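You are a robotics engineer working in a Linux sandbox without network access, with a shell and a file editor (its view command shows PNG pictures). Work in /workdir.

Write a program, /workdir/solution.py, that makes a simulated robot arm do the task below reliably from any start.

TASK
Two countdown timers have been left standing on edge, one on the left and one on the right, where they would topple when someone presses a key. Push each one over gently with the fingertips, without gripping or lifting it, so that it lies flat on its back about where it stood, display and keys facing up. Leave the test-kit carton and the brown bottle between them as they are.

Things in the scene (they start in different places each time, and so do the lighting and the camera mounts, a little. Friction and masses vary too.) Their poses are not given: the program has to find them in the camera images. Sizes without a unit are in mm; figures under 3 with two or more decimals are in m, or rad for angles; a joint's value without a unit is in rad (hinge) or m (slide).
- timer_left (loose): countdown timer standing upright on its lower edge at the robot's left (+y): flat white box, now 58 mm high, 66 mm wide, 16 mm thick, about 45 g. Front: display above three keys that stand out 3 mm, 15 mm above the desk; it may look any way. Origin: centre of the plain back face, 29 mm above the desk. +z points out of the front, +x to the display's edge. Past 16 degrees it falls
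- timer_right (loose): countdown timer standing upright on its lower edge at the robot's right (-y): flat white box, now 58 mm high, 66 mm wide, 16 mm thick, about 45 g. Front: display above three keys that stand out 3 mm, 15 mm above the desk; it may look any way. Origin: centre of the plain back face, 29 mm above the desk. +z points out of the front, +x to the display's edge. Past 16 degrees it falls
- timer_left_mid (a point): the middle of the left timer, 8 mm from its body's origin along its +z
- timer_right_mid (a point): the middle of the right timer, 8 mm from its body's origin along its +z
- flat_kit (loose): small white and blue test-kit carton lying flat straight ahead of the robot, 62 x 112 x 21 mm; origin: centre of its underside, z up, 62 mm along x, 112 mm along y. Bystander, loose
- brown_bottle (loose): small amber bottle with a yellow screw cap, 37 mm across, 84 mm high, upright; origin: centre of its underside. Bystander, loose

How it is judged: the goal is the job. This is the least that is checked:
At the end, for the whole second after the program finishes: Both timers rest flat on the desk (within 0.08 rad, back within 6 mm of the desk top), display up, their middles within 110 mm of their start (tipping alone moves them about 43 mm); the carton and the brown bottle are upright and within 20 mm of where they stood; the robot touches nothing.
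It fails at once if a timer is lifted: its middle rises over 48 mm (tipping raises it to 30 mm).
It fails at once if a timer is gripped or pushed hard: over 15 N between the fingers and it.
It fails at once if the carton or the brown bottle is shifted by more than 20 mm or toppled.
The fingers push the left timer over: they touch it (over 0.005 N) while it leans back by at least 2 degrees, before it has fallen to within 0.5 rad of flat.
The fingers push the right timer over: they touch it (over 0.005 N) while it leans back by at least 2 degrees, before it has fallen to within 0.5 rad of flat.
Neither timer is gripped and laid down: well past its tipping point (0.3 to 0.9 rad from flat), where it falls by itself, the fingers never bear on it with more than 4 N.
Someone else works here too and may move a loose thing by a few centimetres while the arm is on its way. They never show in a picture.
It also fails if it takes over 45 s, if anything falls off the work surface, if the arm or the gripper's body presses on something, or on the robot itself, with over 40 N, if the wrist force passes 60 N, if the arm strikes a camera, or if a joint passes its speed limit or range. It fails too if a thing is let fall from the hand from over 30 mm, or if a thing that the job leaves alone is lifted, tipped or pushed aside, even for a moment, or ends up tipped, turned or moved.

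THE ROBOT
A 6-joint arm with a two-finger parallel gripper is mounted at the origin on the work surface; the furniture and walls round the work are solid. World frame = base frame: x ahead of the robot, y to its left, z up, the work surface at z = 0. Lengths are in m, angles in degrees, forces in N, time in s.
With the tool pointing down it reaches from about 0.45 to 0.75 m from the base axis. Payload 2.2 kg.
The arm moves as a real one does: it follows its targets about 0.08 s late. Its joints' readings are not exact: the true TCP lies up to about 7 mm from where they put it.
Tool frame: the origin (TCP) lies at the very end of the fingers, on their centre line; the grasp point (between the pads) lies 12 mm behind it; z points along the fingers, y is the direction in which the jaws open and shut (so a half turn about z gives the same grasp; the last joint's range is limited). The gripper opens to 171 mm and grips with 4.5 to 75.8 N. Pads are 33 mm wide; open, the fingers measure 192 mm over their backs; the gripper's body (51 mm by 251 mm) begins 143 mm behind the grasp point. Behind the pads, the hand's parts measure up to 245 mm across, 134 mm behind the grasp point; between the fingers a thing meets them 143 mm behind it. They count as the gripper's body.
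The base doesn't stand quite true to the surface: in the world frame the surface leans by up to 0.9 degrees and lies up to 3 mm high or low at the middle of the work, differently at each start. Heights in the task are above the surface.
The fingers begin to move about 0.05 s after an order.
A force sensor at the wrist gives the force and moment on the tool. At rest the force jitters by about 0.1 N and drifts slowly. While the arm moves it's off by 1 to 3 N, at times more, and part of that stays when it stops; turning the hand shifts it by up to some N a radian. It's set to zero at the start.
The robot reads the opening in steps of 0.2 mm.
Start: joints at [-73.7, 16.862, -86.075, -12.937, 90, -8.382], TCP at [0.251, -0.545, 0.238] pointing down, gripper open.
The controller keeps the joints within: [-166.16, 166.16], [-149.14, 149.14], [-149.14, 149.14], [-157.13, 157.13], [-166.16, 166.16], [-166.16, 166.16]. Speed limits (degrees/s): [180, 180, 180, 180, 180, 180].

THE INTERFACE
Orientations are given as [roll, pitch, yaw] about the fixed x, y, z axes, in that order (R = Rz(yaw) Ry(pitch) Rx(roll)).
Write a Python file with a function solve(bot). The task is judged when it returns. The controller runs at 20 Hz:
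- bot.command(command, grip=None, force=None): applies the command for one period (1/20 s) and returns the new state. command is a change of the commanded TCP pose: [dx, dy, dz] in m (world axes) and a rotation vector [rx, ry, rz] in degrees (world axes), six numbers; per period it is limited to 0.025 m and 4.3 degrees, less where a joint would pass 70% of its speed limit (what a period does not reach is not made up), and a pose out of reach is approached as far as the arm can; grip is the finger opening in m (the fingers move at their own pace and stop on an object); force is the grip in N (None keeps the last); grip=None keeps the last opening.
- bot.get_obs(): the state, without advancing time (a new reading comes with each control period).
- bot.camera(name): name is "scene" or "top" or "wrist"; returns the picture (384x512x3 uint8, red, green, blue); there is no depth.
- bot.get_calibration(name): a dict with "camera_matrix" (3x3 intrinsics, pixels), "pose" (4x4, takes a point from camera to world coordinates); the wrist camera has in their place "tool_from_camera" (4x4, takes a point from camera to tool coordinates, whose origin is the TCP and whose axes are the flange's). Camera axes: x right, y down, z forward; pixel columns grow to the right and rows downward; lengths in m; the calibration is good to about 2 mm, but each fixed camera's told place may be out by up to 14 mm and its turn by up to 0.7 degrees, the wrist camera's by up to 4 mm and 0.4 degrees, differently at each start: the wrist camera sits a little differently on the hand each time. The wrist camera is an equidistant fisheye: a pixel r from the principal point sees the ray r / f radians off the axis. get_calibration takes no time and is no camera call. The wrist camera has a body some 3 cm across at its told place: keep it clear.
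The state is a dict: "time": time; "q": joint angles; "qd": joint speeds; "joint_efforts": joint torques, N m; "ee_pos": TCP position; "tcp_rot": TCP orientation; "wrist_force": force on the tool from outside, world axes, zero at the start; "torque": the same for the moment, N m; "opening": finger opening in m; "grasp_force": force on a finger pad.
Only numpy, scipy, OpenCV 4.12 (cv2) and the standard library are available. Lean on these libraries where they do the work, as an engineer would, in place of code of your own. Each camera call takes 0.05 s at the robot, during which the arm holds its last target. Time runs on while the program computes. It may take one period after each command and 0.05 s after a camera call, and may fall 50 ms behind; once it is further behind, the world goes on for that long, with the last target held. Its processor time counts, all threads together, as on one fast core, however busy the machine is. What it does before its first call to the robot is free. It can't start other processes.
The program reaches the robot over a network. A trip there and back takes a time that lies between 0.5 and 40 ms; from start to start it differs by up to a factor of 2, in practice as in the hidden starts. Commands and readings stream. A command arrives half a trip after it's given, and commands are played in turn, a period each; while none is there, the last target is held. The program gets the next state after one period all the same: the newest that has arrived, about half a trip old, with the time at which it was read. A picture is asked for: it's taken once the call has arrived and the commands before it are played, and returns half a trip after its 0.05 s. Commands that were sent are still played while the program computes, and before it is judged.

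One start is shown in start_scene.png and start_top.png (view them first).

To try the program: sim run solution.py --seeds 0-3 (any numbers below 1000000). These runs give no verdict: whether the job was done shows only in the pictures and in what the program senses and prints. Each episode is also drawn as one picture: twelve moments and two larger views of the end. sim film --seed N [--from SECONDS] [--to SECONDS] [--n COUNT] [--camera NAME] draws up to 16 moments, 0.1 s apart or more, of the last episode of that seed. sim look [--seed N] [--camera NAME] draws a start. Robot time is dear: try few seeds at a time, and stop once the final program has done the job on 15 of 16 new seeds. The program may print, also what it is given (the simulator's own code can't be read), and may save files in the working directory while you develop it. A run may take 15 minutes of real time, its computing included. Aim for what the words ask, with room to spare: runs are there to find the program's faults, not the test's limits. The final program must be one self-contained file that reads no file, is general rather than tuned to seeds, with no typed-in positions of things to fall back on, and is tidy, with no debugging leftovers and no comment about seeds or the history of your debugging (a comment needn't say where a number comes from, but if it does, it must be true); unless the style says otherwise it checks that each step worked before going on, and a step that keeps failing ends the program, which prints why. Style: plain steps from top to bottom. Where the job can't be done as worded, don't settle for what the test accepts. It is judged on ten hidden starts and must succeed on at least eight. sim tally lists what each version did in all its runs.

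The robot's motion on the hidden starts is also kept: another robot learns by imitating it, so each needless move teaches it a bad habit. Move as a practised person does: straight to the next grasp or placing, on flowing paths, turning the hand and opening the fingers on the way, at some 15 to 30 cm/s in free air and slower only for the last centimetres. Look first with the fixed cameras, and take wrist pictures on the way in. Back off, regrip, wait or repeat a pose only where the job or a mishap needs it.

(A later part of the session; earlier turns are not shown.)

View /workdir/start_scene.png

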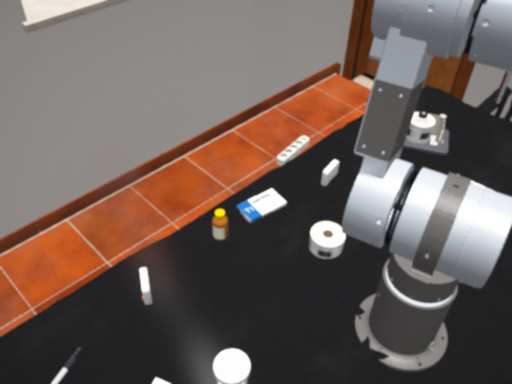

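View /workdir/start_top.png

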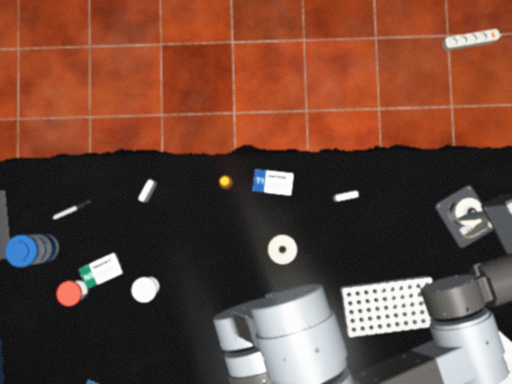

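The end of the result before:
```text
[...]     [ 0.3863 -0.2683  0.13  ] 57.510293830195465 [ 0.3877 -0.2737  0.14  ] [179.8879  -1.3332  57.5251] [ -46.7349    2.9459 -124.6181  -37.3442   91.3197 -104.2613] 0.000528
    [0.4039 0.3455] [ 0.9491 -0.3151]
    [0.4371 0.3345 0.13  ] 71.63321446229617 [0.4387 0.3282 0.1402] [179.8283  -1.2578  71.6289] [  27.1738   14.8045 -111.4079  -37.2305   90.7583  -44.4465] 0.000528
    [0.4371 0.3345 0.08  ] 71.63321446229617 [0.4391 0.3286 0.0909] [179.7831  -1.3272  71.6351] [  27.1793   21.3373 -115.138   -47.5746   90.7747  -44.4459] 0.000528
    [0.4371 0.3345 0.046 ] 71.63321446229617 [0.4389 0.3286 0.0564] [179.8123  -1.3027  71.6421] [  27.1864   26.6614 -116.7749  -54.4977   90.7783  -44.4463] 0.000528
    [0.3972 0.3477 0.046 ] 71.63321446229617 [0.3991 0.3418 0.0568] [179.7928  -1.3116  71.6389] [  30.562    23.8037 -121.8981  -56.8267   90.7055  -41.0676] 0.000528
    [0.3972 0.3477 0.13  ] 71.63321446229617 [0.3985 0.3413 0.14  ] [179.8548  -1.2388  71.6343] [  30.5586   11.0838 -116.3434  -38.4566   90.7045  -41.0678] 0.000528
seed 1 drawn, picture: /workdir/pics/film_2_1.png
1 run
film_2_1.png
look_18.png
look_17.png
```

```bash
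cd /workdir; cat > dev/a1.py <<'E'
import pickle,numpy as np,cv2
np.set_printoptions(precision=4,suppress=True,linewidth=200)
D=pickle.load(open('dev/p1.pkl','rb'))
for p in D['pics']: print(p['n'],p['tag'],p['i'],round(p['a']['time'],3),round(p['b']['time'],3),p['a']['ee_pos'],p['b']['ee_pos'],p['b']['tcp_rot'])
for l in D['log'][:50]: print(round(l['time'],3),l['ee_pos'],l['cmd'],l['tcp_rot'],l['opening'],l['wrist_force'])
W=[p['im'][...,::-1] for p in D['pics'] if p['n']=='wrist']
while len(W)%4: W.append(W[0]*0)
cv2.imwrite('dev/m1.png',np.vstack([np.hstack(W[i:i+4]) for i in range(0,12,4)]))
cv2.imwrite('dev/m2.png',np.vstack([np.hstack(W[i:i+4]) for i in range(12,len(W),4)]))
E
python3 dev/a1.py
```

View /workdir/pics/film_2_1.png

View /workdir/dev/m1.png

View /workdir/dev/m2.png

```text
top s 0 0.0 0.058 [ 0.2487 -0.5391  0.2276] [ 0.2486 -0.5391  0.2275] [-179.8006    1.3472  -65.3265]
scene s 0 0.058 0.125 [ 0.2486 -0.5391  0.2275] [ 0.2488 -0.5392  0.2278] [-179.804     1.3066  -65.3206]
wrist move 10 0.625 0.692 [ 0.2593 -0.5101  0.2245] [ 0.2625 -0.4996  0.2213] [-179.9186    0.2643  -60.6331]
wrist move 20 1.192 1.258 [ 0.2885 -0.4133  0.1949] [ 0.293  -0.3982  0.1901] [-179.9423   -0.4132  -49.5183]
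wrist move 26 1.558 1.625 [ 0.3084 -0.3468  0.1736] [ 0.3127 -0.333   0.1695] [179.9756  -0.8233 -42.3371]
wrist move 32 1.925 1.992 [ 0.3259 -0.2895  0.1555] [ 0.3293 -0.279   0.1524] [179.8679  -1.1611 -36.3212]
wrist rest 46 2.692 2.758 [ 0.3401 -0.2439  0.1409] [ 0.3402 -0.2439  0.141 ] [179.7808  -1.341  -32.4852]
wrist rest 64 3.658 3.725 [ 0.3488 -0.2495  0.0913] [ 0.3489 -0.2495  0.0914] [179.7765  -1.4093 -32.4841]
scene x 64 3.725 3.792 [ 0.3489 -0.2495  0.0914] [ 0.3488 -0.2494  0.0913] [179.7804  -1.389  -32.4839]
top x 64 3.792 3.858 [ 0.3488 -0.2494  0.0913] [ 0.3488 -0.2494  0.0913] [179.7811  -1.3923 -32.4814]
wrist rest 106 5.958 6.025 [ 0.3527 -0.2514  0.0907] [ 0.3527 -0.2515  0.0907] [179.7992  -1.304   57.5351]
scene x 106 6.025 6.092 [ 0.3527 -0.2515  0.0907] [ 0.3527 -0.2515  0.0907] [179.8007  -1.3041  57.5297]
wrist rest 122 6.892 6.958 [ 0.3527 -0.2519  0.0565] [ 0.3529 -0.2519  0.0567] [179.7917  -1.3071  57.5127]
scene x 122 6.958 7.025 [ 0.3529 -0.2519  0.0567] [ 0.3529 -0.2521  0.057 ] [179.7592  -1.2914  57.5079]
wrist rest 154 8.625 8.692 [ 0.388  -0.2741  0.0565] [ 0.388  -0.2741  0.0565] [179.8227  -1.3107  57.5179]
wrist rest 174 9.692 9.758 [ 0.3877 -0.2737  0.14  ] [ 0.3876 -0.2736  0.1398] [179.9212  -1.3387  57.523 ]
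top x 174 9.758 9.825 [ 0.3876 -0.2736  0.1398] [ 0.3878 -0.2737  0.14  ] [179.8862  -1.3329  57.5265]
scene x 174 9.825 9.892 [ 0.3878 -0.2737  0.14  ] [ 0.3876 -0.2736  0.1398] [179.9167  -1.3372  57.5224]
wrist move 204 11.392 11.458 [0.4112 0.0014 0.1418] [0.4124 0.0215 0.1414] [179.7313  -1.5014  64.5812]
wrist move 210 11.758 11.825 [0.4183 0.0909 0.1415] [0.4197 0.1107 0.1413] [179.7933  -1.4949  66.6593]
wrist move 216 12.125 12.192 [0.4252 0.1755 0.1412] [0.4263 0.193  0.1408] [179.8715  -1.4224  68.5721]
wrist move 222 12.492 12.558 [0.4318 0.2475 0.1411] [0.4326 0.2612 0.1407] [179.8248  -1.3831  70.1112]
wrist move 228 12.858 12.933 [0.4364 0.3    0.1408] [0.4369 0.3092 0.1403] [179.8417  -1.3079  71.2023]
wrist rest 240 13.533 13.6 [0.4387 0.3282 0.1402] [0.4387 0.3283 0.1403] [179.8207  -1.2701  71.6293]
wrist rest 258 14.5 14.567 [0.4391 0.3286 0.0909] [0.4393 0.3287 0.0911] [179.7604  -1.3492  71.6362]
scene x 258 14.567 14.633 [0.4393 0.3287 0.0911] [0.4391 0.3286 0.0909] [179.7792  -1.3314  71.6389]
wrist rest 274 15.433 15.5 [0.4389 0.3286 0.0564] [0.4387 0.3285 0.0563] [179.8268  -1.2888  71.6436]
scene x 274 15.5 15.567 [0.4387 0.3285 0.0563] [0.439  0.3287 0.0567] [179.7876  -1.3273  71.6433]
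wrist rest 306 17.167 17.233 [0.3991 0.3418 0.0568] [0.3991 0.3418 0.0567] [179.7934  -1.3106  71.6381]
wrist rest 326 18.233 18.3 [0.3985 0.3413 0.14  ] [0.3983 0.3413 0.1397] [179.8806  -1.2131  71.6378]
top x 326 18.3 18.367 [0.3983 0.3413 0.1397] [0.3985 0.3414 0.14  ] [179.8558  -1.2382  71.6357]
scene x 326 18.367 18.433 [0.3985 0.3414 0.14  ] [0.3987 0.3415 0.1401] [179.8411  -1.2568  71.6376]
0.175 [ 0.2487 -0.5392  0.2277] [ 0.2489 -0.5387  0.2276] [-179.8049    1.3214  -65.3259] 0.171424 [0.0934 0.2555 0.4179]
0.225 [ 0.2486 -0.539   0.2275] [ 0.2494 -0.537   0.2271] [-179.7996    1.3422  -65.3254] 0.170016 [ 0.267  -0.2808 -0.4789]
0.275 [ 0.2487 -0.539   0.228 ] [ 0.2502 -0.5344  0.2262] [-179.8245    1.2422  -65.2625] 0.16544 [-0.0506 -0.5642 -0.9271]
0.325 [ 0.2495 -0.5386  0.2294] [ 0.2513 -0.5308  0.2251] [-179.8655    0.9641  -65.0675] 0.159632 [-0.4321 -0.7844  0.4595]
0.375 [ 0.2509 -0.537   0.2308] [ 0.2526 -0.5263  0.2236] [-179.9054    0.6511  -64.7395] 0.153472 [-0.8224 -1.0492  0.1743]
0.425 [ 0.2523 -0.5339  0.2314] [ 0.2542 -0.5209  0.2219] [-179.938     0.425   -64.3074] 0.147312 [-0.0686 -0.7154  1.5626]
0.475 [ 0.2539 -0.5294  0.2308] [ 0.256  -0.5148  0.2199] [-179.9531    0.311   -63.7855] 0.140976 [0.29   0.2798 1.53  ]
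0.525 [ 0.2555 -0.5238  0.229 ] [ 0.2581 -0.5079  0.2176] [-179.954     0.2957  -63.1791] 0.13464 [-0.5243  0.9042  1.0919]
0.575 [ 0.2573 -0.5172  0.2268] [ 0.2603 -0.5003  0.2152] [-179.9512    0.3049  -62.492 ] 0.128304 [0.7141 0.8575 1.4941]
0.625 [ 0.2593 -0.5101  0.2245] [ 0.2627 -0.4921  0.2125] [-179.9432    0.2836  -61.7244] 0.121968 [-0.471   0.5833 -0.2223]
0.742 [ 0.2647 -0.494   0.2197] [ 0.2653 -0.4834  0.2097] [-179.7992    0.34    -60.1443] 0.10700799999999999 [ 2.1684  4.316  -2.6073]
0.792 [ 0.2644 -0.4932  0.2199] [ 0.2681 -0.4741  0.2067] [-179.9641    0.0836  -59.8533] 0.100672 [-1.8777 -3.5291  1.0119]
0.842 [ 0.2663 -0.4879  0.2188] [ 0.271  -0.4644  0.2035] [179.9408  -0.161  -59.0906] 0.094336 [-1.9631 -2.5853  2.286 ]
0.892 [ 0.2701 -0.4776  0.2153] [ 0.274  -0.4543  0.2003] [-179.9485   -0.1302  -58.0122] 0.088 [ 0.9938 -0.2154  0.5609]
0.942 [ 0.2724 -0.4669  0.2112] [ 0.2771 -0.4438  0.1969] [-179.9426   -0.0242  -56.9707] 0.081664 [-1.0364  0.4746 -0.6924]
0.992 [ 0.2753 -0.4564  0.2079] [ 0.2802 -0.4331  0.1934] [-179.9388   -0.0549  -55.855 ] 0.07532799999999999 [ 0.2396 -0.3153  0.3329]
1.042 [ 0.2787 -0.446   0.205 ] [ 0.2835 -0.4221  0.1898] [-179.9474   -0.1673  -54.6959] 0.068992 [-0.2184 -0.2152  2.1465]
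1.092 [ 0.2819 -0.4355  0.2019] [ 0.2868 -0.411   0.1862] [-179.9703   -0.2608  -53.5266] 0.062656 [-1.3917  0.7414  0.4859]
1.142 [ 0.2852 -0.4245  0.1985] [ 0.2901 -0.3997  0.1826] [-179.9728   -0.3252  -52.3252] 0.056319999999999995 [-1.0983  0.3264 -1.1761]
1.192 [ 0.2885 -0.4133  0.1949] [ 0.2935 -0.3884  0.1789] [-179.9756   -0.3804  -51.1098] 0.049984 [-0.247   0.2459 -0.6734]
1.308 [ 0.2951 -0.3906  0.1875] [ 0.2968 -0.3771  0.1752] [-179.7732   -0.2924  -48.8611] 0.0352 [ 2.3304  6.0375 -1.2224]
1.358 [ 0.2949 -0.3898  0.1875] [ 0.3002 -0.3659  0.1716] [179.9102  -0.5303 -48.5234] 0.028687999999999998 [-2.5235 -5.4971  1.5045]
1.408 [ 0.2991 -0.3824  0.1864] [ 0.3035 -0.3548  0.168 ] [179.852   -0.8762 -47.4694] 0.022352 [ 2.2616 -1.1563  2.4331]
1.458 [ 0.3026 -0.3705  0.1821] [ 0.3067 -0.3438  0.1644] [179.9527  -0.83   -46.2582] 0.016016 [ 2.007   2.0033 -0.7709]
1.508 [ 0.305  -0.3582  0.1772] [ 0.3099 -0.3331  0.1609] [179.9753  -0.681  -45.0682] 0.00968 [-0.202   0.9767 -0.5464]
1.558 [ 0.3084 -0.3468  0.1736] [ 0.313  -0.3226  0.1576] [179.9804  -0.7143 -43.8463] 0.003872 [ 0.2288  1.5743 -0.1802]
1.675 [ 0.3143 -0.3262  0.1671] [ 0.316  -0.3125  0.1543] [-179.8875   -0.7201  -41.7313] 0.000528 [ 1.2353  5.7664 -2.0046]
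1.725 [ 0.3145 -0.3255  0.1671] [ 0.3189 -0.3028  0.1511] [179.7899  -0.9059 -41.4302] 0.000528 [-3.2793 -5.0804  0.5818]
1.775 [ 0.3189 -0.3188  0.1663] [ 0.3217 -0.2935  0.1481] [179.7682  -1.259  -40.4855] 0.000528 [0.8563 0.2161 2.3697]
1.825 [ 0.3214 -0.3088  0.1626] [ 0.3242 -0.2848  0.1453] [179.8098  -1.2    -39.4824] 0.000528 [1.1079 1.2288 2.1847]
1.875 [ 0.3235 -0.2984  0.1585] [ 0.3267 -0.2766  0.1426] [179.8628  -1.0631 -38.4736] 0.000528 [0.6083 2.4556 1.1941]
1.925 [ 0.3259 -0.2895  0.1555] [ 0.3289 -0.269   0.1402] [179.8558  -1.0757 -37.4957] 0.000528 [1.4448 1.0625 0.2689]
2.042 [ 0.3302 -0.2744  0.1506] [ 0.331  -0.2621  0.1379] [179.9359  -1.0784 -35.902 ] 0.000528 [ 1.0524  4.1175 -1.2282]
2.092 [ 0.3308 -0.2737  0.1505] [ 0.3328 -0.256   0.1359] [179.7225  -1.197  -35.6935] 0.000528 [-0.9004 -2.8615  0.052 ]
2.142 [ 0.3339 -0.2689  0.1501] [ 0.3344 -0.2506  0.1342] [179.7325  -1.4563 -35.0599] 0.000528 [1.8299 2.191  1.4337]
2.192 [ 0.3353 -0.2625  0.1475] [ 0.3357 -0.2461  0.1327] [179.7596  -1.3857 -34.4294] 0.000528 [ 1.644   2.0157 -0.4093]
2.242 [ 0.3362 -0.2559  0.1446] [ 0.3368 -0.2425  0.1316] [179.8242  -1.2273 -33.8265] 0.000528 [ 2.291   2.6828 -1.3141]
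2.292 [ 0.3372 -0.251   0.1427] [ 0.3376 -0.2398  0.1307] [179.8311  -1.1821 -33.3314] 0.000528 [1.3693 1.9411 0.1856]
2.342 [ 0.3384 -0.2476  0.1418] [ 0.3381 -0.2382  0.1302] [179.823   -1.2322 -32.9439] 0.000528 [0.694  2.0254 0.1436]
2.392 [ 0.3394 -0.2454  0.1413] [ 0.3382 -0.2376  0.13  ] [179.8073  -1.2873 -32.672 ] 0.000528 [1.1095 1.7966 0.4858]
2.442 [ 0.3399 -0.2441  0.1409] [ 0.3382 -0.2376  0.13  ] [179.8027  -1.3064 -32.521 ] 0.000528 [0.4945 1.3648 0.0759]
2.492 [ 0.3401 -0.2437  0.1408] [ 0.3382 -0.2376  0.13  ] [179.7964  -1.3092 -32.4752] 0.000528 [ 0.6422  1.3815 -0.1036]
2.542 [ 0.3401 -0.2439  0.1409] [ 0.3382 -0.2376  0.13  ] [179.7839  -1.3263 -32.4836] 0.000528 [0.3836 0.9143 0.0625]
2.592 [ 0.3402 -0.2439  0.141 ] [ 0.3382 -0.2376  0.13  ] [179.783   -1.3444 -32.4814] 0.000528 [0.6705 1.0614 0.2091]
2.642 [ 0.3401 -0.2439  0.1409] [ 0.3382 -0.2376  0.13  ] [179.7831  -1.3324 -32.4844] 0.000528 [0.5417 1.0269 0.1155]
2.692 [ 0.3401 -0.2439  0.1409] [ 0.3382 -0.2376  0.13  ] [179.7844  -1.3333 -32.4836] 0.000528 [0.4949 0.9036 0.0725]
2.808 [ 0.3401 -0.2439  0.1409] [ 0.3384 -0.2378  0.129 ] [179.7847  -1.3342 -32.4852] 0.000528 [0.4819 0.9939 0.1067]
2.858 [ 0.3403 -0.2441  0.141 ] [ 0.3389 -0.238   0.1263] [179.7644  -1.3946 -32.4851] 0.000528 [ 0.3141  1.3045 -0.1294]
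2.908 [ 0.3412 -0.2449  0.1407] [ 0.3395 -0.2385  0.1222] [179.7213  -1.5795 -32.4868] 0.000528 [0.2274 0.9709 1.3028]
2.958 [ 0.3422 -0.2459  0.1385] [ 0.3404 -0.239   0.117 ] [179.682   -1.7095 -32.4998] 0.000528 [-0.5485  0.3439  1.8858]
```

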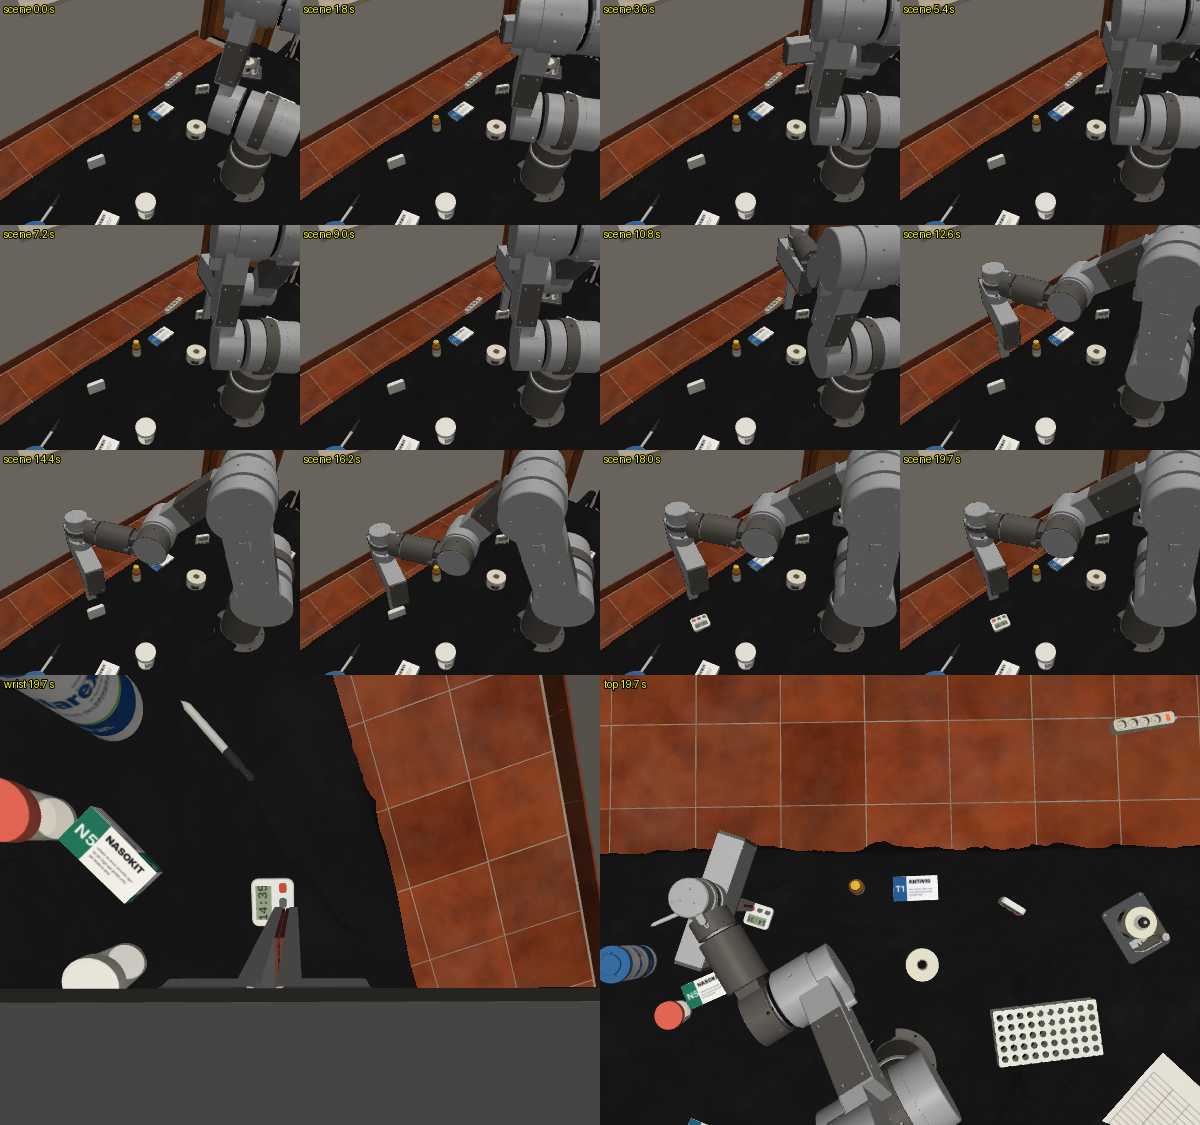

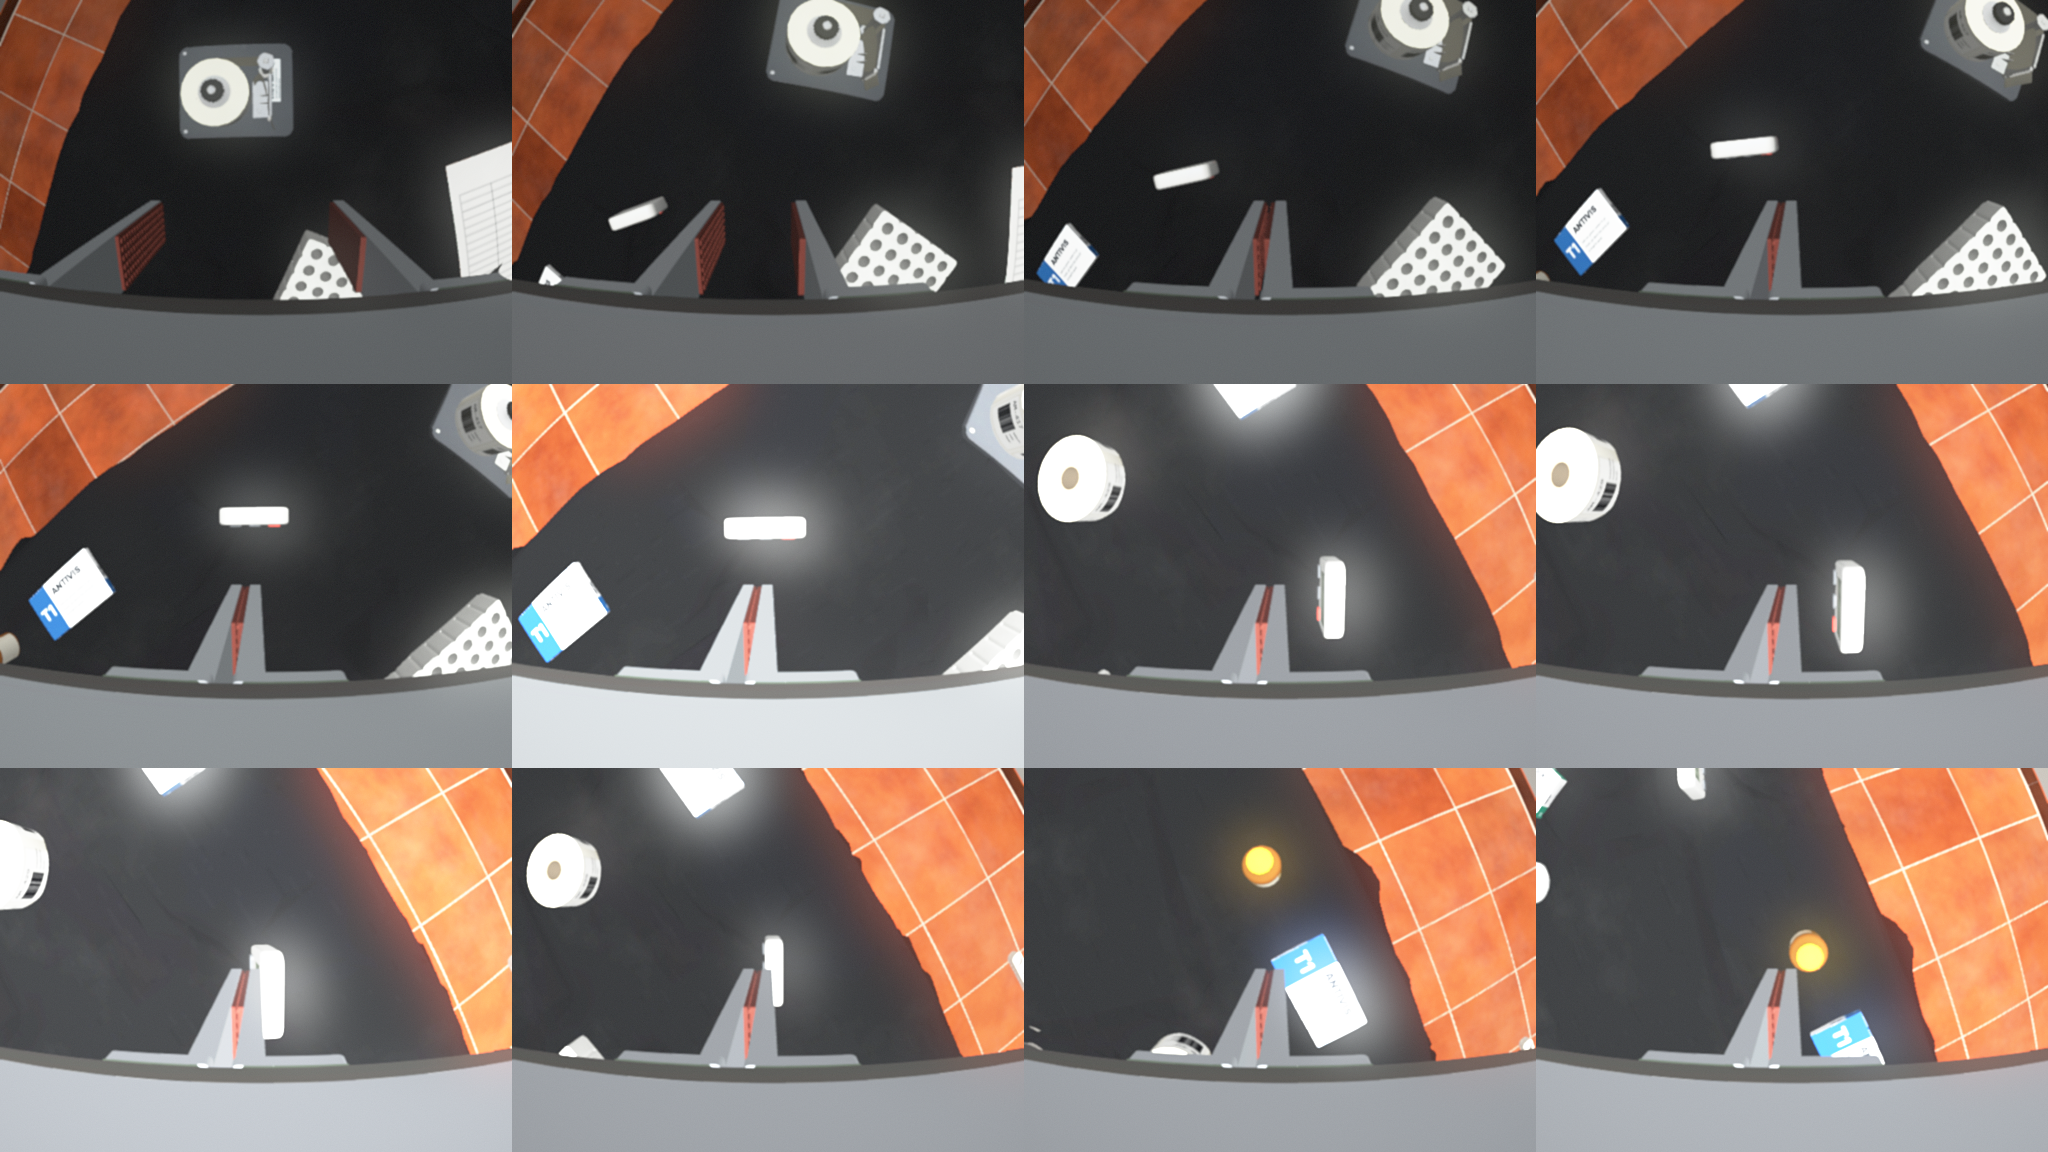

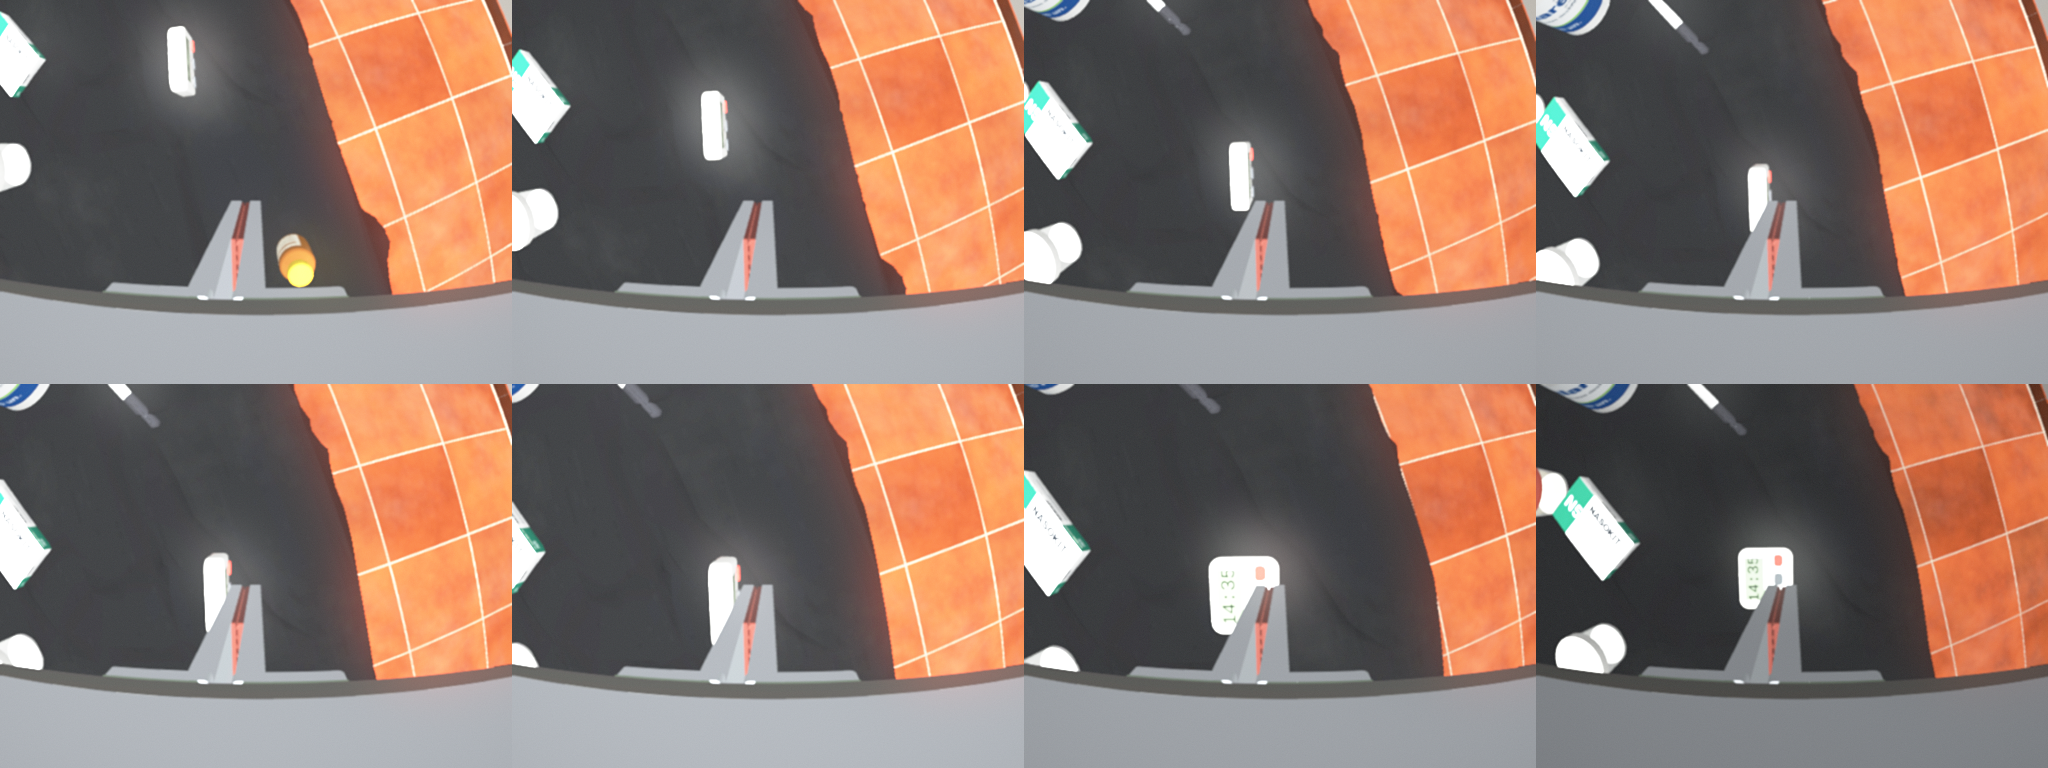

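```bash
cd /workdir; cat > dev/a2.py <<'E'
import pickle,numpy as np,cv2
np.set_printoptions(precision=4,suppress=True,linewidth=250)
D=pickle.load(open('dev/p1.pkl','rb'))
W=[p['im'] for p in D['pics'] if p['n']=='wrist']
C={2:(162,175),3:(208,147),4:(254,132),5:(253,144),6:(300,214),7:(305,222),8:(260,220),12:(182,62),13:(203,125),14:(225,180),15:(230,200),16:(225,210),17:(222,215),18:(225,210),19:(232,195)}
T=[cv2.resize(W[i][v-55:v+55,u-55:u+55,::-1],None,fx=3.5,fy=3.5,interpolation=cv2.INTER_NEAREST) for i,(u,v) in C.items()]
cv2.imwrite('dev/z.png',np.vstack([np.hstack(T[i:i+5]) for i in range(0,15,5)]))
print(W[5][128:162,253].T); print(W[6][230,285:332].T); print(W[6][166:185,305].T); print(W[2][160:190,165].T);print(W[14][155,198:236].T)
for l in D['log'][122:154]+D['log'][274:306]: print(round(l['time'],3),l['ee_pos'],l['wrist_force'],l['grasp_force'])
print(D['cal'])
E
python3 dev/a2.py
```

View /workdir/dev/z.png

```text
[[149 151 147 147 190 255 255 255 255 255 255 255 255 255 255 255 255 255 255 255 255 255 255 255 255 255 255 210 158 147 148 147 145 144]
 [151 151 149 149 191 255 255 255 255 255 255 255 255 255 255 255 255 255 255 255 255 255 255 255 255 255 255 215 160 149 149 148 145 144]
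 [151 151 150 149 190 255 255 255 255 255 255 255 255 255 255 255 255 255 255 255 255 255 255 255 255 255 255 215 162 148 149 149 145 146]]
[[ 97  99  98 100  99 101 118 203 255 255 255 254 178 145 173 236 255 255 255 255 255 255 255 255 255 255 255 255 255 255 255 255 255 255 255 238 133 116 119 122 121 120 119 119 119 118 117]
 [ 98  99  98 101 101 105 106 122 155 185 201 194 166 152 177 236 255 255 255 255 255 255 255 255 255 255 255 255 255 255 255 255 255 255 255 240 135 118 120 123 122 121 120 120 121 118 118]
 [ 98  99  99 101 100 105 106 118 143 169 187 186 159 143 170 235 255 255 255 255 255 255 255 255 255 255 255 255 255 255 255 255 255 255 255 238 135 118 120 123 122 120 120 120 119 119 118]]
[[ 93  96  94  97  97 118 163 195 207 210 220 239 253 255 255 255 255 255 255]
 [ 95  97  97 100  98 119 164 197 209 212 221 239 254 255 255 255 255 255 255]
 [ 97  98  98 101 100 118 162 194 206 209 218 237 253 255 255 255 255 255 255]]
[[ 32  32  32  29  34  63 116 182 233 244 245 244 243 243 243 243 243 242 242 242 239 222 163  92  42  26  28  27  34  30]
 [ 33  35  32  30  35  64 117 183 232 246 246 246 245 245 244 244 245 244 243 243 239 223 163  95  43  26  30  27  35  30]
 [ 34  35  33  34  35  63 115 180 230 245 246 247 245 246 245 244 244 243 242 241 237 218 160  92  43  26  30  30  33  31]]
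[[ 93  95  91  96  95  92 122 249 255 255 255 255 255 255 255 255 255 255 255 255 255 255 255 255 255 238 192 241 255 255 255 244 127  98 101 102 101 102]
 [ 95  95  94  98  96  92 123 249 255 255 255 255 255 255 255 255 255 255 255 255 255 255 255 255 255 242 191 190 206 202 176 133 109 103 103 103 103 103]
 [ 97  97  95  98  98  94 123 247 255 255 255 255 255 255 255 255 255 255 255 255 255 255 255 255 255 239 181 179 193 184 161 125 108 106 104 103 103 104]]
7.075 [ 0.3529 -0.252   0.0569] [-0.158   2.9564  0.4198] 0.0
7.125 [ 0.3528 -0.2519  0.0569] [-0.2671  2.9045  0.2084] 0.0
7.175 [ 0.3529 -0.252   0.0569] [-0.4977  3.0268  0.2249] 0.0
7.225 [ 0.3533 -0.2523  0.057 ] [-0.7501  2.8419 -0.4081] 0.0
7.275 [ 0.3543 -0.253   0.0571] [-0.4965  2.2988 -0.0184] 0.0
7.325 [ 0.3556 -0.2539  0.0572] [-0.8345  2.3949  0.4911] 0.0
7.375 [ 0.357  -0.2548  0.0571] [-0.975   2.6277  0.3853] 0.0
7.425 [ 0.3586 -0.2557  0.0569] [-0.6344  2.7926  0.2209] 0.0
7.475 [ 0.3604 -0.2568  0.0568] [-0.5009  2.8124  0.8973] 0.0
7.525 [ 0.3623 -0.258   0.0567] [-0.9988  2.5681 -0.0257] 0.0
7.575 [ 0.3644 -0.2592  0.0566] [-0.8229  2.7551  0.1206] 0.0
7.625 [ 0.3665 -0.2606  0.0566] [-1.121   2.8006 -0.0598] 0.0
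7.675 [ 0.3687 -0.2619  0.0566] [-0.1399  1.8648  0.105 ] 0.0
7.725 [ 0.3709 -0.2633  0.0565] [-0.15    2.5629  0.5121] 0.0
7.775 [ 0.3731 -0.2647  0.0565] [-0.3414  2.3673  0.8636] 0.0
7.825 [ 0.3753 -0.2661  0.0565] [-0.8928  3.544   1.1679] 0.0
7.875 [ 0.3774 -0.2674  0.0565] [-0.3721  3.031   0.0164] 0.0
7.925 [ 0.3794 -0.2687  0.0565] [-0.5135  2.2384  0.626 ] 0.0
7.975 [ 0.3812 -0.2698  0.0565] [-0.056   2.8975  0.6805] 0.03715620918228524
8.025 [ 0.3829 -0.2709  0.0565] [-0.427   3.514   0.5186] 0.03395272509692404
8.075 [ 0.3844 -0.2719  0.0565] [-0.922   3.1186  0.5674] 0.028827490973526437
8.125 [ 0.3857 -0.2727  0.0565] [0.0939 2.7421 0.2997] 0.024190643994188576
8.175 [ 0.3867 -0.2734  0.0565] [-0.2053  2.739   0.3864] 0.02021306237566023
8.225 [ 0.3875 -0.2738  0.0565] [-0.302   2.8884  0.1472] 0.01731015083805687
8.275 [ 0.3879 -0.2741  0.0566] [-0.4329  2.8159  0.2848] 0.016117083114295383
8.325 [ 0.388  -0.2742  0.0566] [-0.3638  2.835   0.3009] 0.01639588852867746
8.375 [ 0.388  -0.2741  0.0566] [-0.5787  2.8575  0.4569] 0.01667960154463799
8.425 [ 0.388  -0.2741  0.0565] [-0.4785  2.783   0.2331] 0.01734632463012531
8.475 [ 0.388  -0.2741  0.0565] [-0.4071  2.8611  0.1444] 0.01324724965797941
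8.525 [ 0.388  -0.2741  0.0565] [-0.5125  2.867   0.2035] 0.01322746041296341
8.575 [ 0.388  -0.2741  0.0565] [-0.4831  2.8     0.2355] 0.016449358931822644
8.625 [ 0.388  -0.2741  0.0565] [-0.3424  2.799   0.2629] 0.013416307447187137
15.617 [0.439  0.3286 0.0567] [-0.7347  2.7315  0.0178] 0.0
15.667 [0.4389 0.3286 0.0567] [-0.9209  2.8202 -0.3351] 0.0
15.717 [0.4389 0.3287 0.0569] [-0.3419  2.7685 -0.0159] 0.0
15.767 [0.4383 0.3289 0.0569] [-0.3257  3.1517 -0.5249] 0.0
15.817 [0.4371 0.3292 0.0568] [-0.6597  2.7118 -0.5871] 0.0
15.867 [0.4357 0.3296 0.0567] [-0.9019  2.4154  0.0515] 0.0
15.917 [0.434  0.3302 0.0567] [-0.3438  2.8079 -0.1644] 0.0
15.967 [0.4322 0.3308 0.0567] [-0.7207  2.4355  0.5954] 0.0
16.017 [0.4301 0.3315 0.0568] [-0.5644  2.5155  0.2579] 0.02933265792307793
16.067 [0.428  0.3323 0.0568] [-1.013   2.2227 -0.4851] 0.028988008034502855
16.117 [0.4256 0.3331 0.0568] [-1.0002  2.148  -0.2313] 0.022941953621966604
16.167 [0.4232 0.3339 0.0568] [-0.8759  3.5591  0.4346] 0.016533445600543928
16.217 [0.4207 0.3348 0.0568] [-1.3282  2.6745 -0.1854] 0.00978422023129255
16.267 [0.4182 0.3356 0.0568] [-0.5001  3.6982 -0.0373] 0.0024344206659351842
16.317 [0.4157 0.3364 0.0568] [-0.2202  3.2888  0.3045] 0.0
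16.367 [0.4133 0.3372 0.0568] [-0.8777  2.8545  0.0194] 0.0
16.417 [0.411  0.338  0.0568] [-0.9898  2.8207 -0.0177] 0.0
16.467 [0.4087 0.3387 0.0568] [-0.8386  2.9409 -0.6005] 0.0
16.517 [0.4066 0.3394 0.0568] [-1.2942  2.7142 -0.005 ] 0.0
16.567 [0.4047 0.34   0.0568] [-1.1561  2.9587 -0.1333] 0.0
16.617 [0.4031 0.3405 0.0568] [-0.4276  2.828   0.1894] 0.0
16.667 [0.4016 0.341  0.0568] [-0.8447  2.6152  0.2957] 0.0
16.717 [0.4005 0.3414 0.0568] [-1.0624  3.0449  0.2076] 0.0
16.767 [0.3996 0.3416 0.0567] [-0.8879  2.8312  0.2755] 0.0
16.817 [0.3992 0.3418 0.0567] [-1.0349  2.9948  0.0688] 0.0
16.867 [0.399  0.3418 0.0567] [-0.7688  2.8264  0.1335] 0.0
16.917 [0.3991 0.3418 0.0567] [-0.4927  2.7209  0.2752] 0.0
16.967 [0.3991 0.3418 0.0568] [-0.7262  2.6518  0.3927] 0.0
17.017 [0.3991 0.3418 0.0567] [-0.7502  2.8388  0.1903] 0.0
17.067 [0.3991 0.3418 0.0567] [-0.7783  2.6974  0.1094] 0.0
17.117 [0.3991 0.3418 0.0568] [-0.7234  2.8006  0.1761] 0.0
17.167 [0.3991 0.3418 0.0568] [-0.7538  2.7691  0.1935] 0.0
{'scene': {'camera_matrix': array([[508.3308,   0.    , 246.79  ],
       [  0.    , 508.3308, 198.0283],
       [  0.    ,   0.    ,   1.    ]]), 'pose': array([[-0.7066, -0.5038,  0.4969, -0.1606],
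       [-0.7076,  0.5012, -0.498 ,  0.633 ],
       [ 0.0018, -0.7035, -0.7106,  0.916 ],
       [ 0.    ,  0.    ,  0.    ,  1.    ]])}, 'top': {'camera_matrix': array([[464.9956,   0.    , 256.2959],
       [  0.    , 464.9956, 191.126 ],
       [  0.    ,   0.    ,   1.    ]]), 'pose': array([[-0.019 , -0.9988,  0.0446,  0.3408],
       [-0.9998,  0.0189, -0.0021,  0.0109],
       [ 0.0013, -0.0447, -0.999 ,  1.3545],
       [ 0.    ,  0.    ,  0.    ,  1.    ]])}, 'wrist': {'camera_matrix': array([[343.8567,   0.    , 262.8178],
       [  0.    , 343.8567, 191.5709],
       [  0.    ,   0.    ,   1.    ]]), 'tool_from_camera': array([[-0.0005, -0.9828, -0.1845,  0.0669],
       [ 1.    , -0.0003, -0.0007,  0.0084],
       [ 0.0007, -0.1845,  0.9828, -0.2381],
       [ 0.    ,  0.    ,  0.    ,  1.    ]])}}
```

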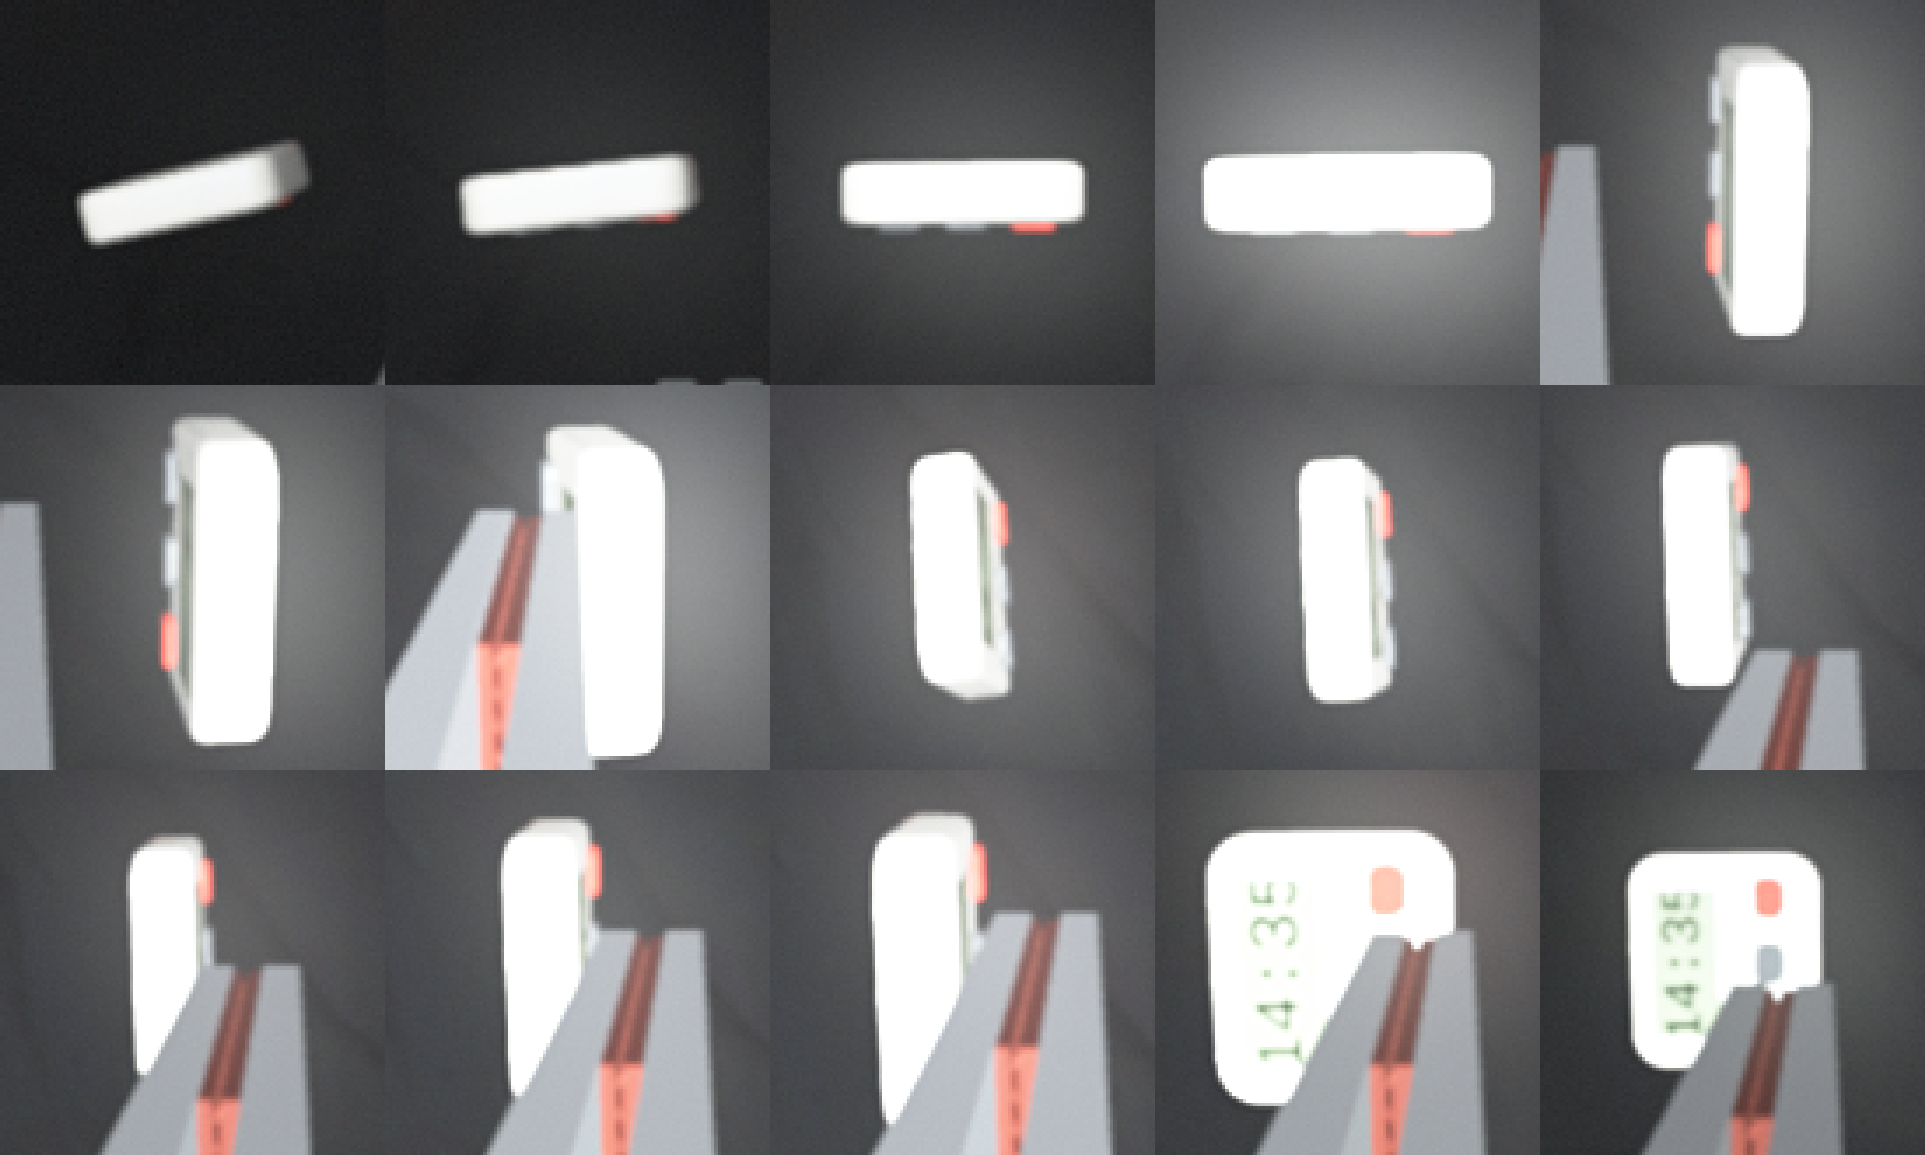

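```bash
cd /workdir; cat > solution.py <<'E'
"""Tip two upright countdown timers onto their backs with the shut fingertips.

The top camera finds both timers and which way they face. For each in turn the hand swings
in above its front, checks it with the wrist camera, dips, pushes it past its tipping point
with the back of a fingertip, and checks on the way up that it lies display up.
Lengths are in m and angles in rad.
"""
from typing import NamedTuple

import cv2
import numpy as np
from scipy.interpolate import BPoly
from scipy.optimize import least_squares
from scipy.spatial.transform import Rotation

# The timer. Its frame: origin in the middle of its footprint, x out of the front, z up.
THICK, WIDTH, HEIGHT, CORNER = 0.016, 0.066, 0.058, 0.009
RED_KEY = np.array([0.010, 0.019, 0.015])

# The robot.
PERIOD = 0.05
START, START_YAW = np.array([0.251, -0.545, 0.238]), np.radians(-65.318)
FINGER_HALF = 0.0105            # from the TCP to the back of a shut fingertip
INNER_REACH = 0.45
WRIST_RANGE = np.radians(140)   # hand's yaw from straight outwards, well inside joint 6's range

# The motion.
TRAVEL_SPEED, NEAR_SPEED, PUSH_SPEED = 0.28, 0.12, 0.05
ACCELERATION, TURN_RATE = 0.7, np.radians(75)
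ARCH_HEIGHT = 0.17              # of the control points that carry a path over the bottle
LOOK_HEIGHT, PUSH_HEIGHT = 0.10, 0.045
DIP_GAP, PUSH_GAP = 0.025, 0.010    # fingertip to front face: coming down, and once level
PUSH_DEPTH = 0.022              # past the front face; the timer tips at about 0.013
TOUCH = 0.005                   # N on a finger pad
LOOKS, PUSHES = 4, 3

UP = np.array([0.0, 0.0, 1.0])


class StepFailed(Exception):
    """A step did not work and trying again will not help."""


class Timer(NamedTuple):
    foot: np.ndarray            # middle of its footprint on the desk
    heading: float              # direction of its frame's x axis

    @property
    def front(self):
        return direction(self.heading)

    def to_world(self, points):
        c, s = np.cos(self.heading), np.sin(self.heading)
        return self.foot + points @ np.array([[c, s, 0], [-s, c, 0], [0, 0, 1]])

    def turned_round(self):
        return Timer(self.foot, self.heading + np.pi)

    def fingertip(self, gap, height):
        """Where the TCP is when a fingertip is `gap` before the front face."""
        return self.foot + self.front * (THICK / 2 + gap + FINGER_HALF) + UP * height


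def direction(angle):
    return np.array([np.cos(angle), np.sin(angle), 0.0])


def wrap(angle, period=2 * np.pi):
    return (angle + period / 2) % period - period / 2


def at_height(point, height):
    return np.array([point[0], point[1], height])


# ---------------------------------------------------------------- seeing

def case_points():
    """Points that span the round-cornered case, standing and lying on its back."""
    arc = np.linspace(0, np.pi / 2, 5)
    x, y, z = np.array([
        (face, side * (WIDTH / 2 - CORNER + CORNER * np.cos(a)),
         end * (HEIGHT / 2 - CORNER + CORNER * np.sin(a)))
        for face in (-THICK / 2, THICK / 2) for side in (-1, 1) for end in (-1, 1) for a in arc]).T
    return np.c_[x, y, z + HEIGHT / 2], np.c_[-z, y, x + THICK / 2]


STANDING, LYING = case_points()


class View:
    """A pinhole picture, where it was taken from, and which pixels the hand leaves clear."""

    def __init__(self, image, matrix, pose, clear=None):
        self.image, self.matrix, self.pose = image, matrix, pose
        self.clear = np.ones(image.shape[:2], np.uint8) if clear is None else clear

    def project(self, points):
        rays = (points - self.pose[:3, 3]) @ self.pose[:3, :3] @ self.matrix.T
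        return rays[..., :2] / rays[..., 2:]

    def unproject(self, pixels, height):
        rays = np.c_[pixels, np.ones(len(pixels))] @ np.linalg.inv(self.matrix).T
        rays = rays @ self.pose[:3, :3].T
        return self.pose[:3, 3] + rays * (height - self.pose[2, 3]) / rays[:, 2:]

    def hull(self, points):
        return cv2.convexHull(self.project(points).astype(np.float32))[:, 0]

    def region(self, polygon):
        """Mask of the pixels inside a polygon."""
        mask = np.zeros_like(self.clear)
        return cv2.fillPoly(mask, [np.round(polygon * 16).astype(np.int32)], 1, shift=4)

    def outlines(self):
        """Outlines of white things, found by local contrast so that glare does not matter."""
        white = np.minimum.reduce(cv2.split(self.image))
        rims = white - cv2.erode(white, np.ones((7, 7), np.uint8)) > 35
        mask = (rims | (white > 235)).astype(np.uint8) & self.clear
        contours, _ = cv2.findContours(mask, cv2.RETR_EXTERNAL, cv2.CHAIN_APPROX_NONE)
        return [c[:, 0] for c in contours if len(c) > 30]


class WristCamera:
    """Takes fisheye pictures and returns them as pinhole views."""

    def __init__(self, bot):
        self.bot = bot
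        calibration = bot.get_calibration("wrist")
        self.matrix = np.array(calibration["camera_matrix"])
        self.mount = np.array(calibration["tool_from_camera"])
        self.maps = cv2.fisheye.initUndistortRectifyMap(
            self.matrix, np.zeros(4), np.eye(3), self.matrix, (512, 384), cv2.CV_16SC2)
        # The shut fingers and the gripper's body in the tool frame, with room for mounting error.
        fingers = [(x, side * y, z) for x in (-0.021, 0.021) for side in (-1, 1)
                   for y, z in ((0.015, 0.0), (0.018, -0.15))]
        body = [(x, y, -0.143) for x in (-0.05, 0.0255) for y in (-0.125, 0.125)]
        view = View(np.zeros((384, 512)), self.matrix, self.mount)
        hand = view.region(view.hull(np.array(fingers))) | view.region(view.hull(np.array(body)))
        self.clear = 1 - hand

    def look(self):
        image = self.bot.camera("wrist")
        state = self.bot.get_obs()
        tool = np.eye(4)
        tool[:3, :3] = Rotation.from_euler("xyz", state["tcp_rot"], degrees=True).as_matrix()
        tool[:3, 3] = state["ee_pos"]
        image = cv2.remap(image, *self.maps, cv2.INTER_LINEAR)
        return View(image, self.matrix, tool @ self.mount, self.clear)


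def fit_case(view, shape, edge, guess):
    """Pose at which the case's silhouette runs through the edge pixels."""
    def misfit(pose):
        hull = view.hull(Timer(pose[:3], pose[3]).to_world(shape)).astype(float)
        sides = np.roll(hull, -1, axis=0) - hull
        normals = sides[:, ::-1] * (1, -1) / np.linalg.norm(sides, axis=1, keepdims=True)
        outside = (edge @ normals.T - (hull * normals).sum(axis=1)).max(axis=1)
        return np.r_[outside, np.full(4, pose[2] / 0.008)]

    pose = least_squares(misfit, np.r_[guess.foot, guess.heading], loss="soft_l1", f_scale=0.7,
                         x_scale=[0.001, 0.001, 0.003, 0.03], diff_step=1e-4, max_nfev=20).x
    return Timer(pose[:3], pose[3])
E
for s in $(seq 6 29); do sim look --seed $s --camera top; done | tail -1
```

```text
picture: /workdir/pics/look_42.png
```

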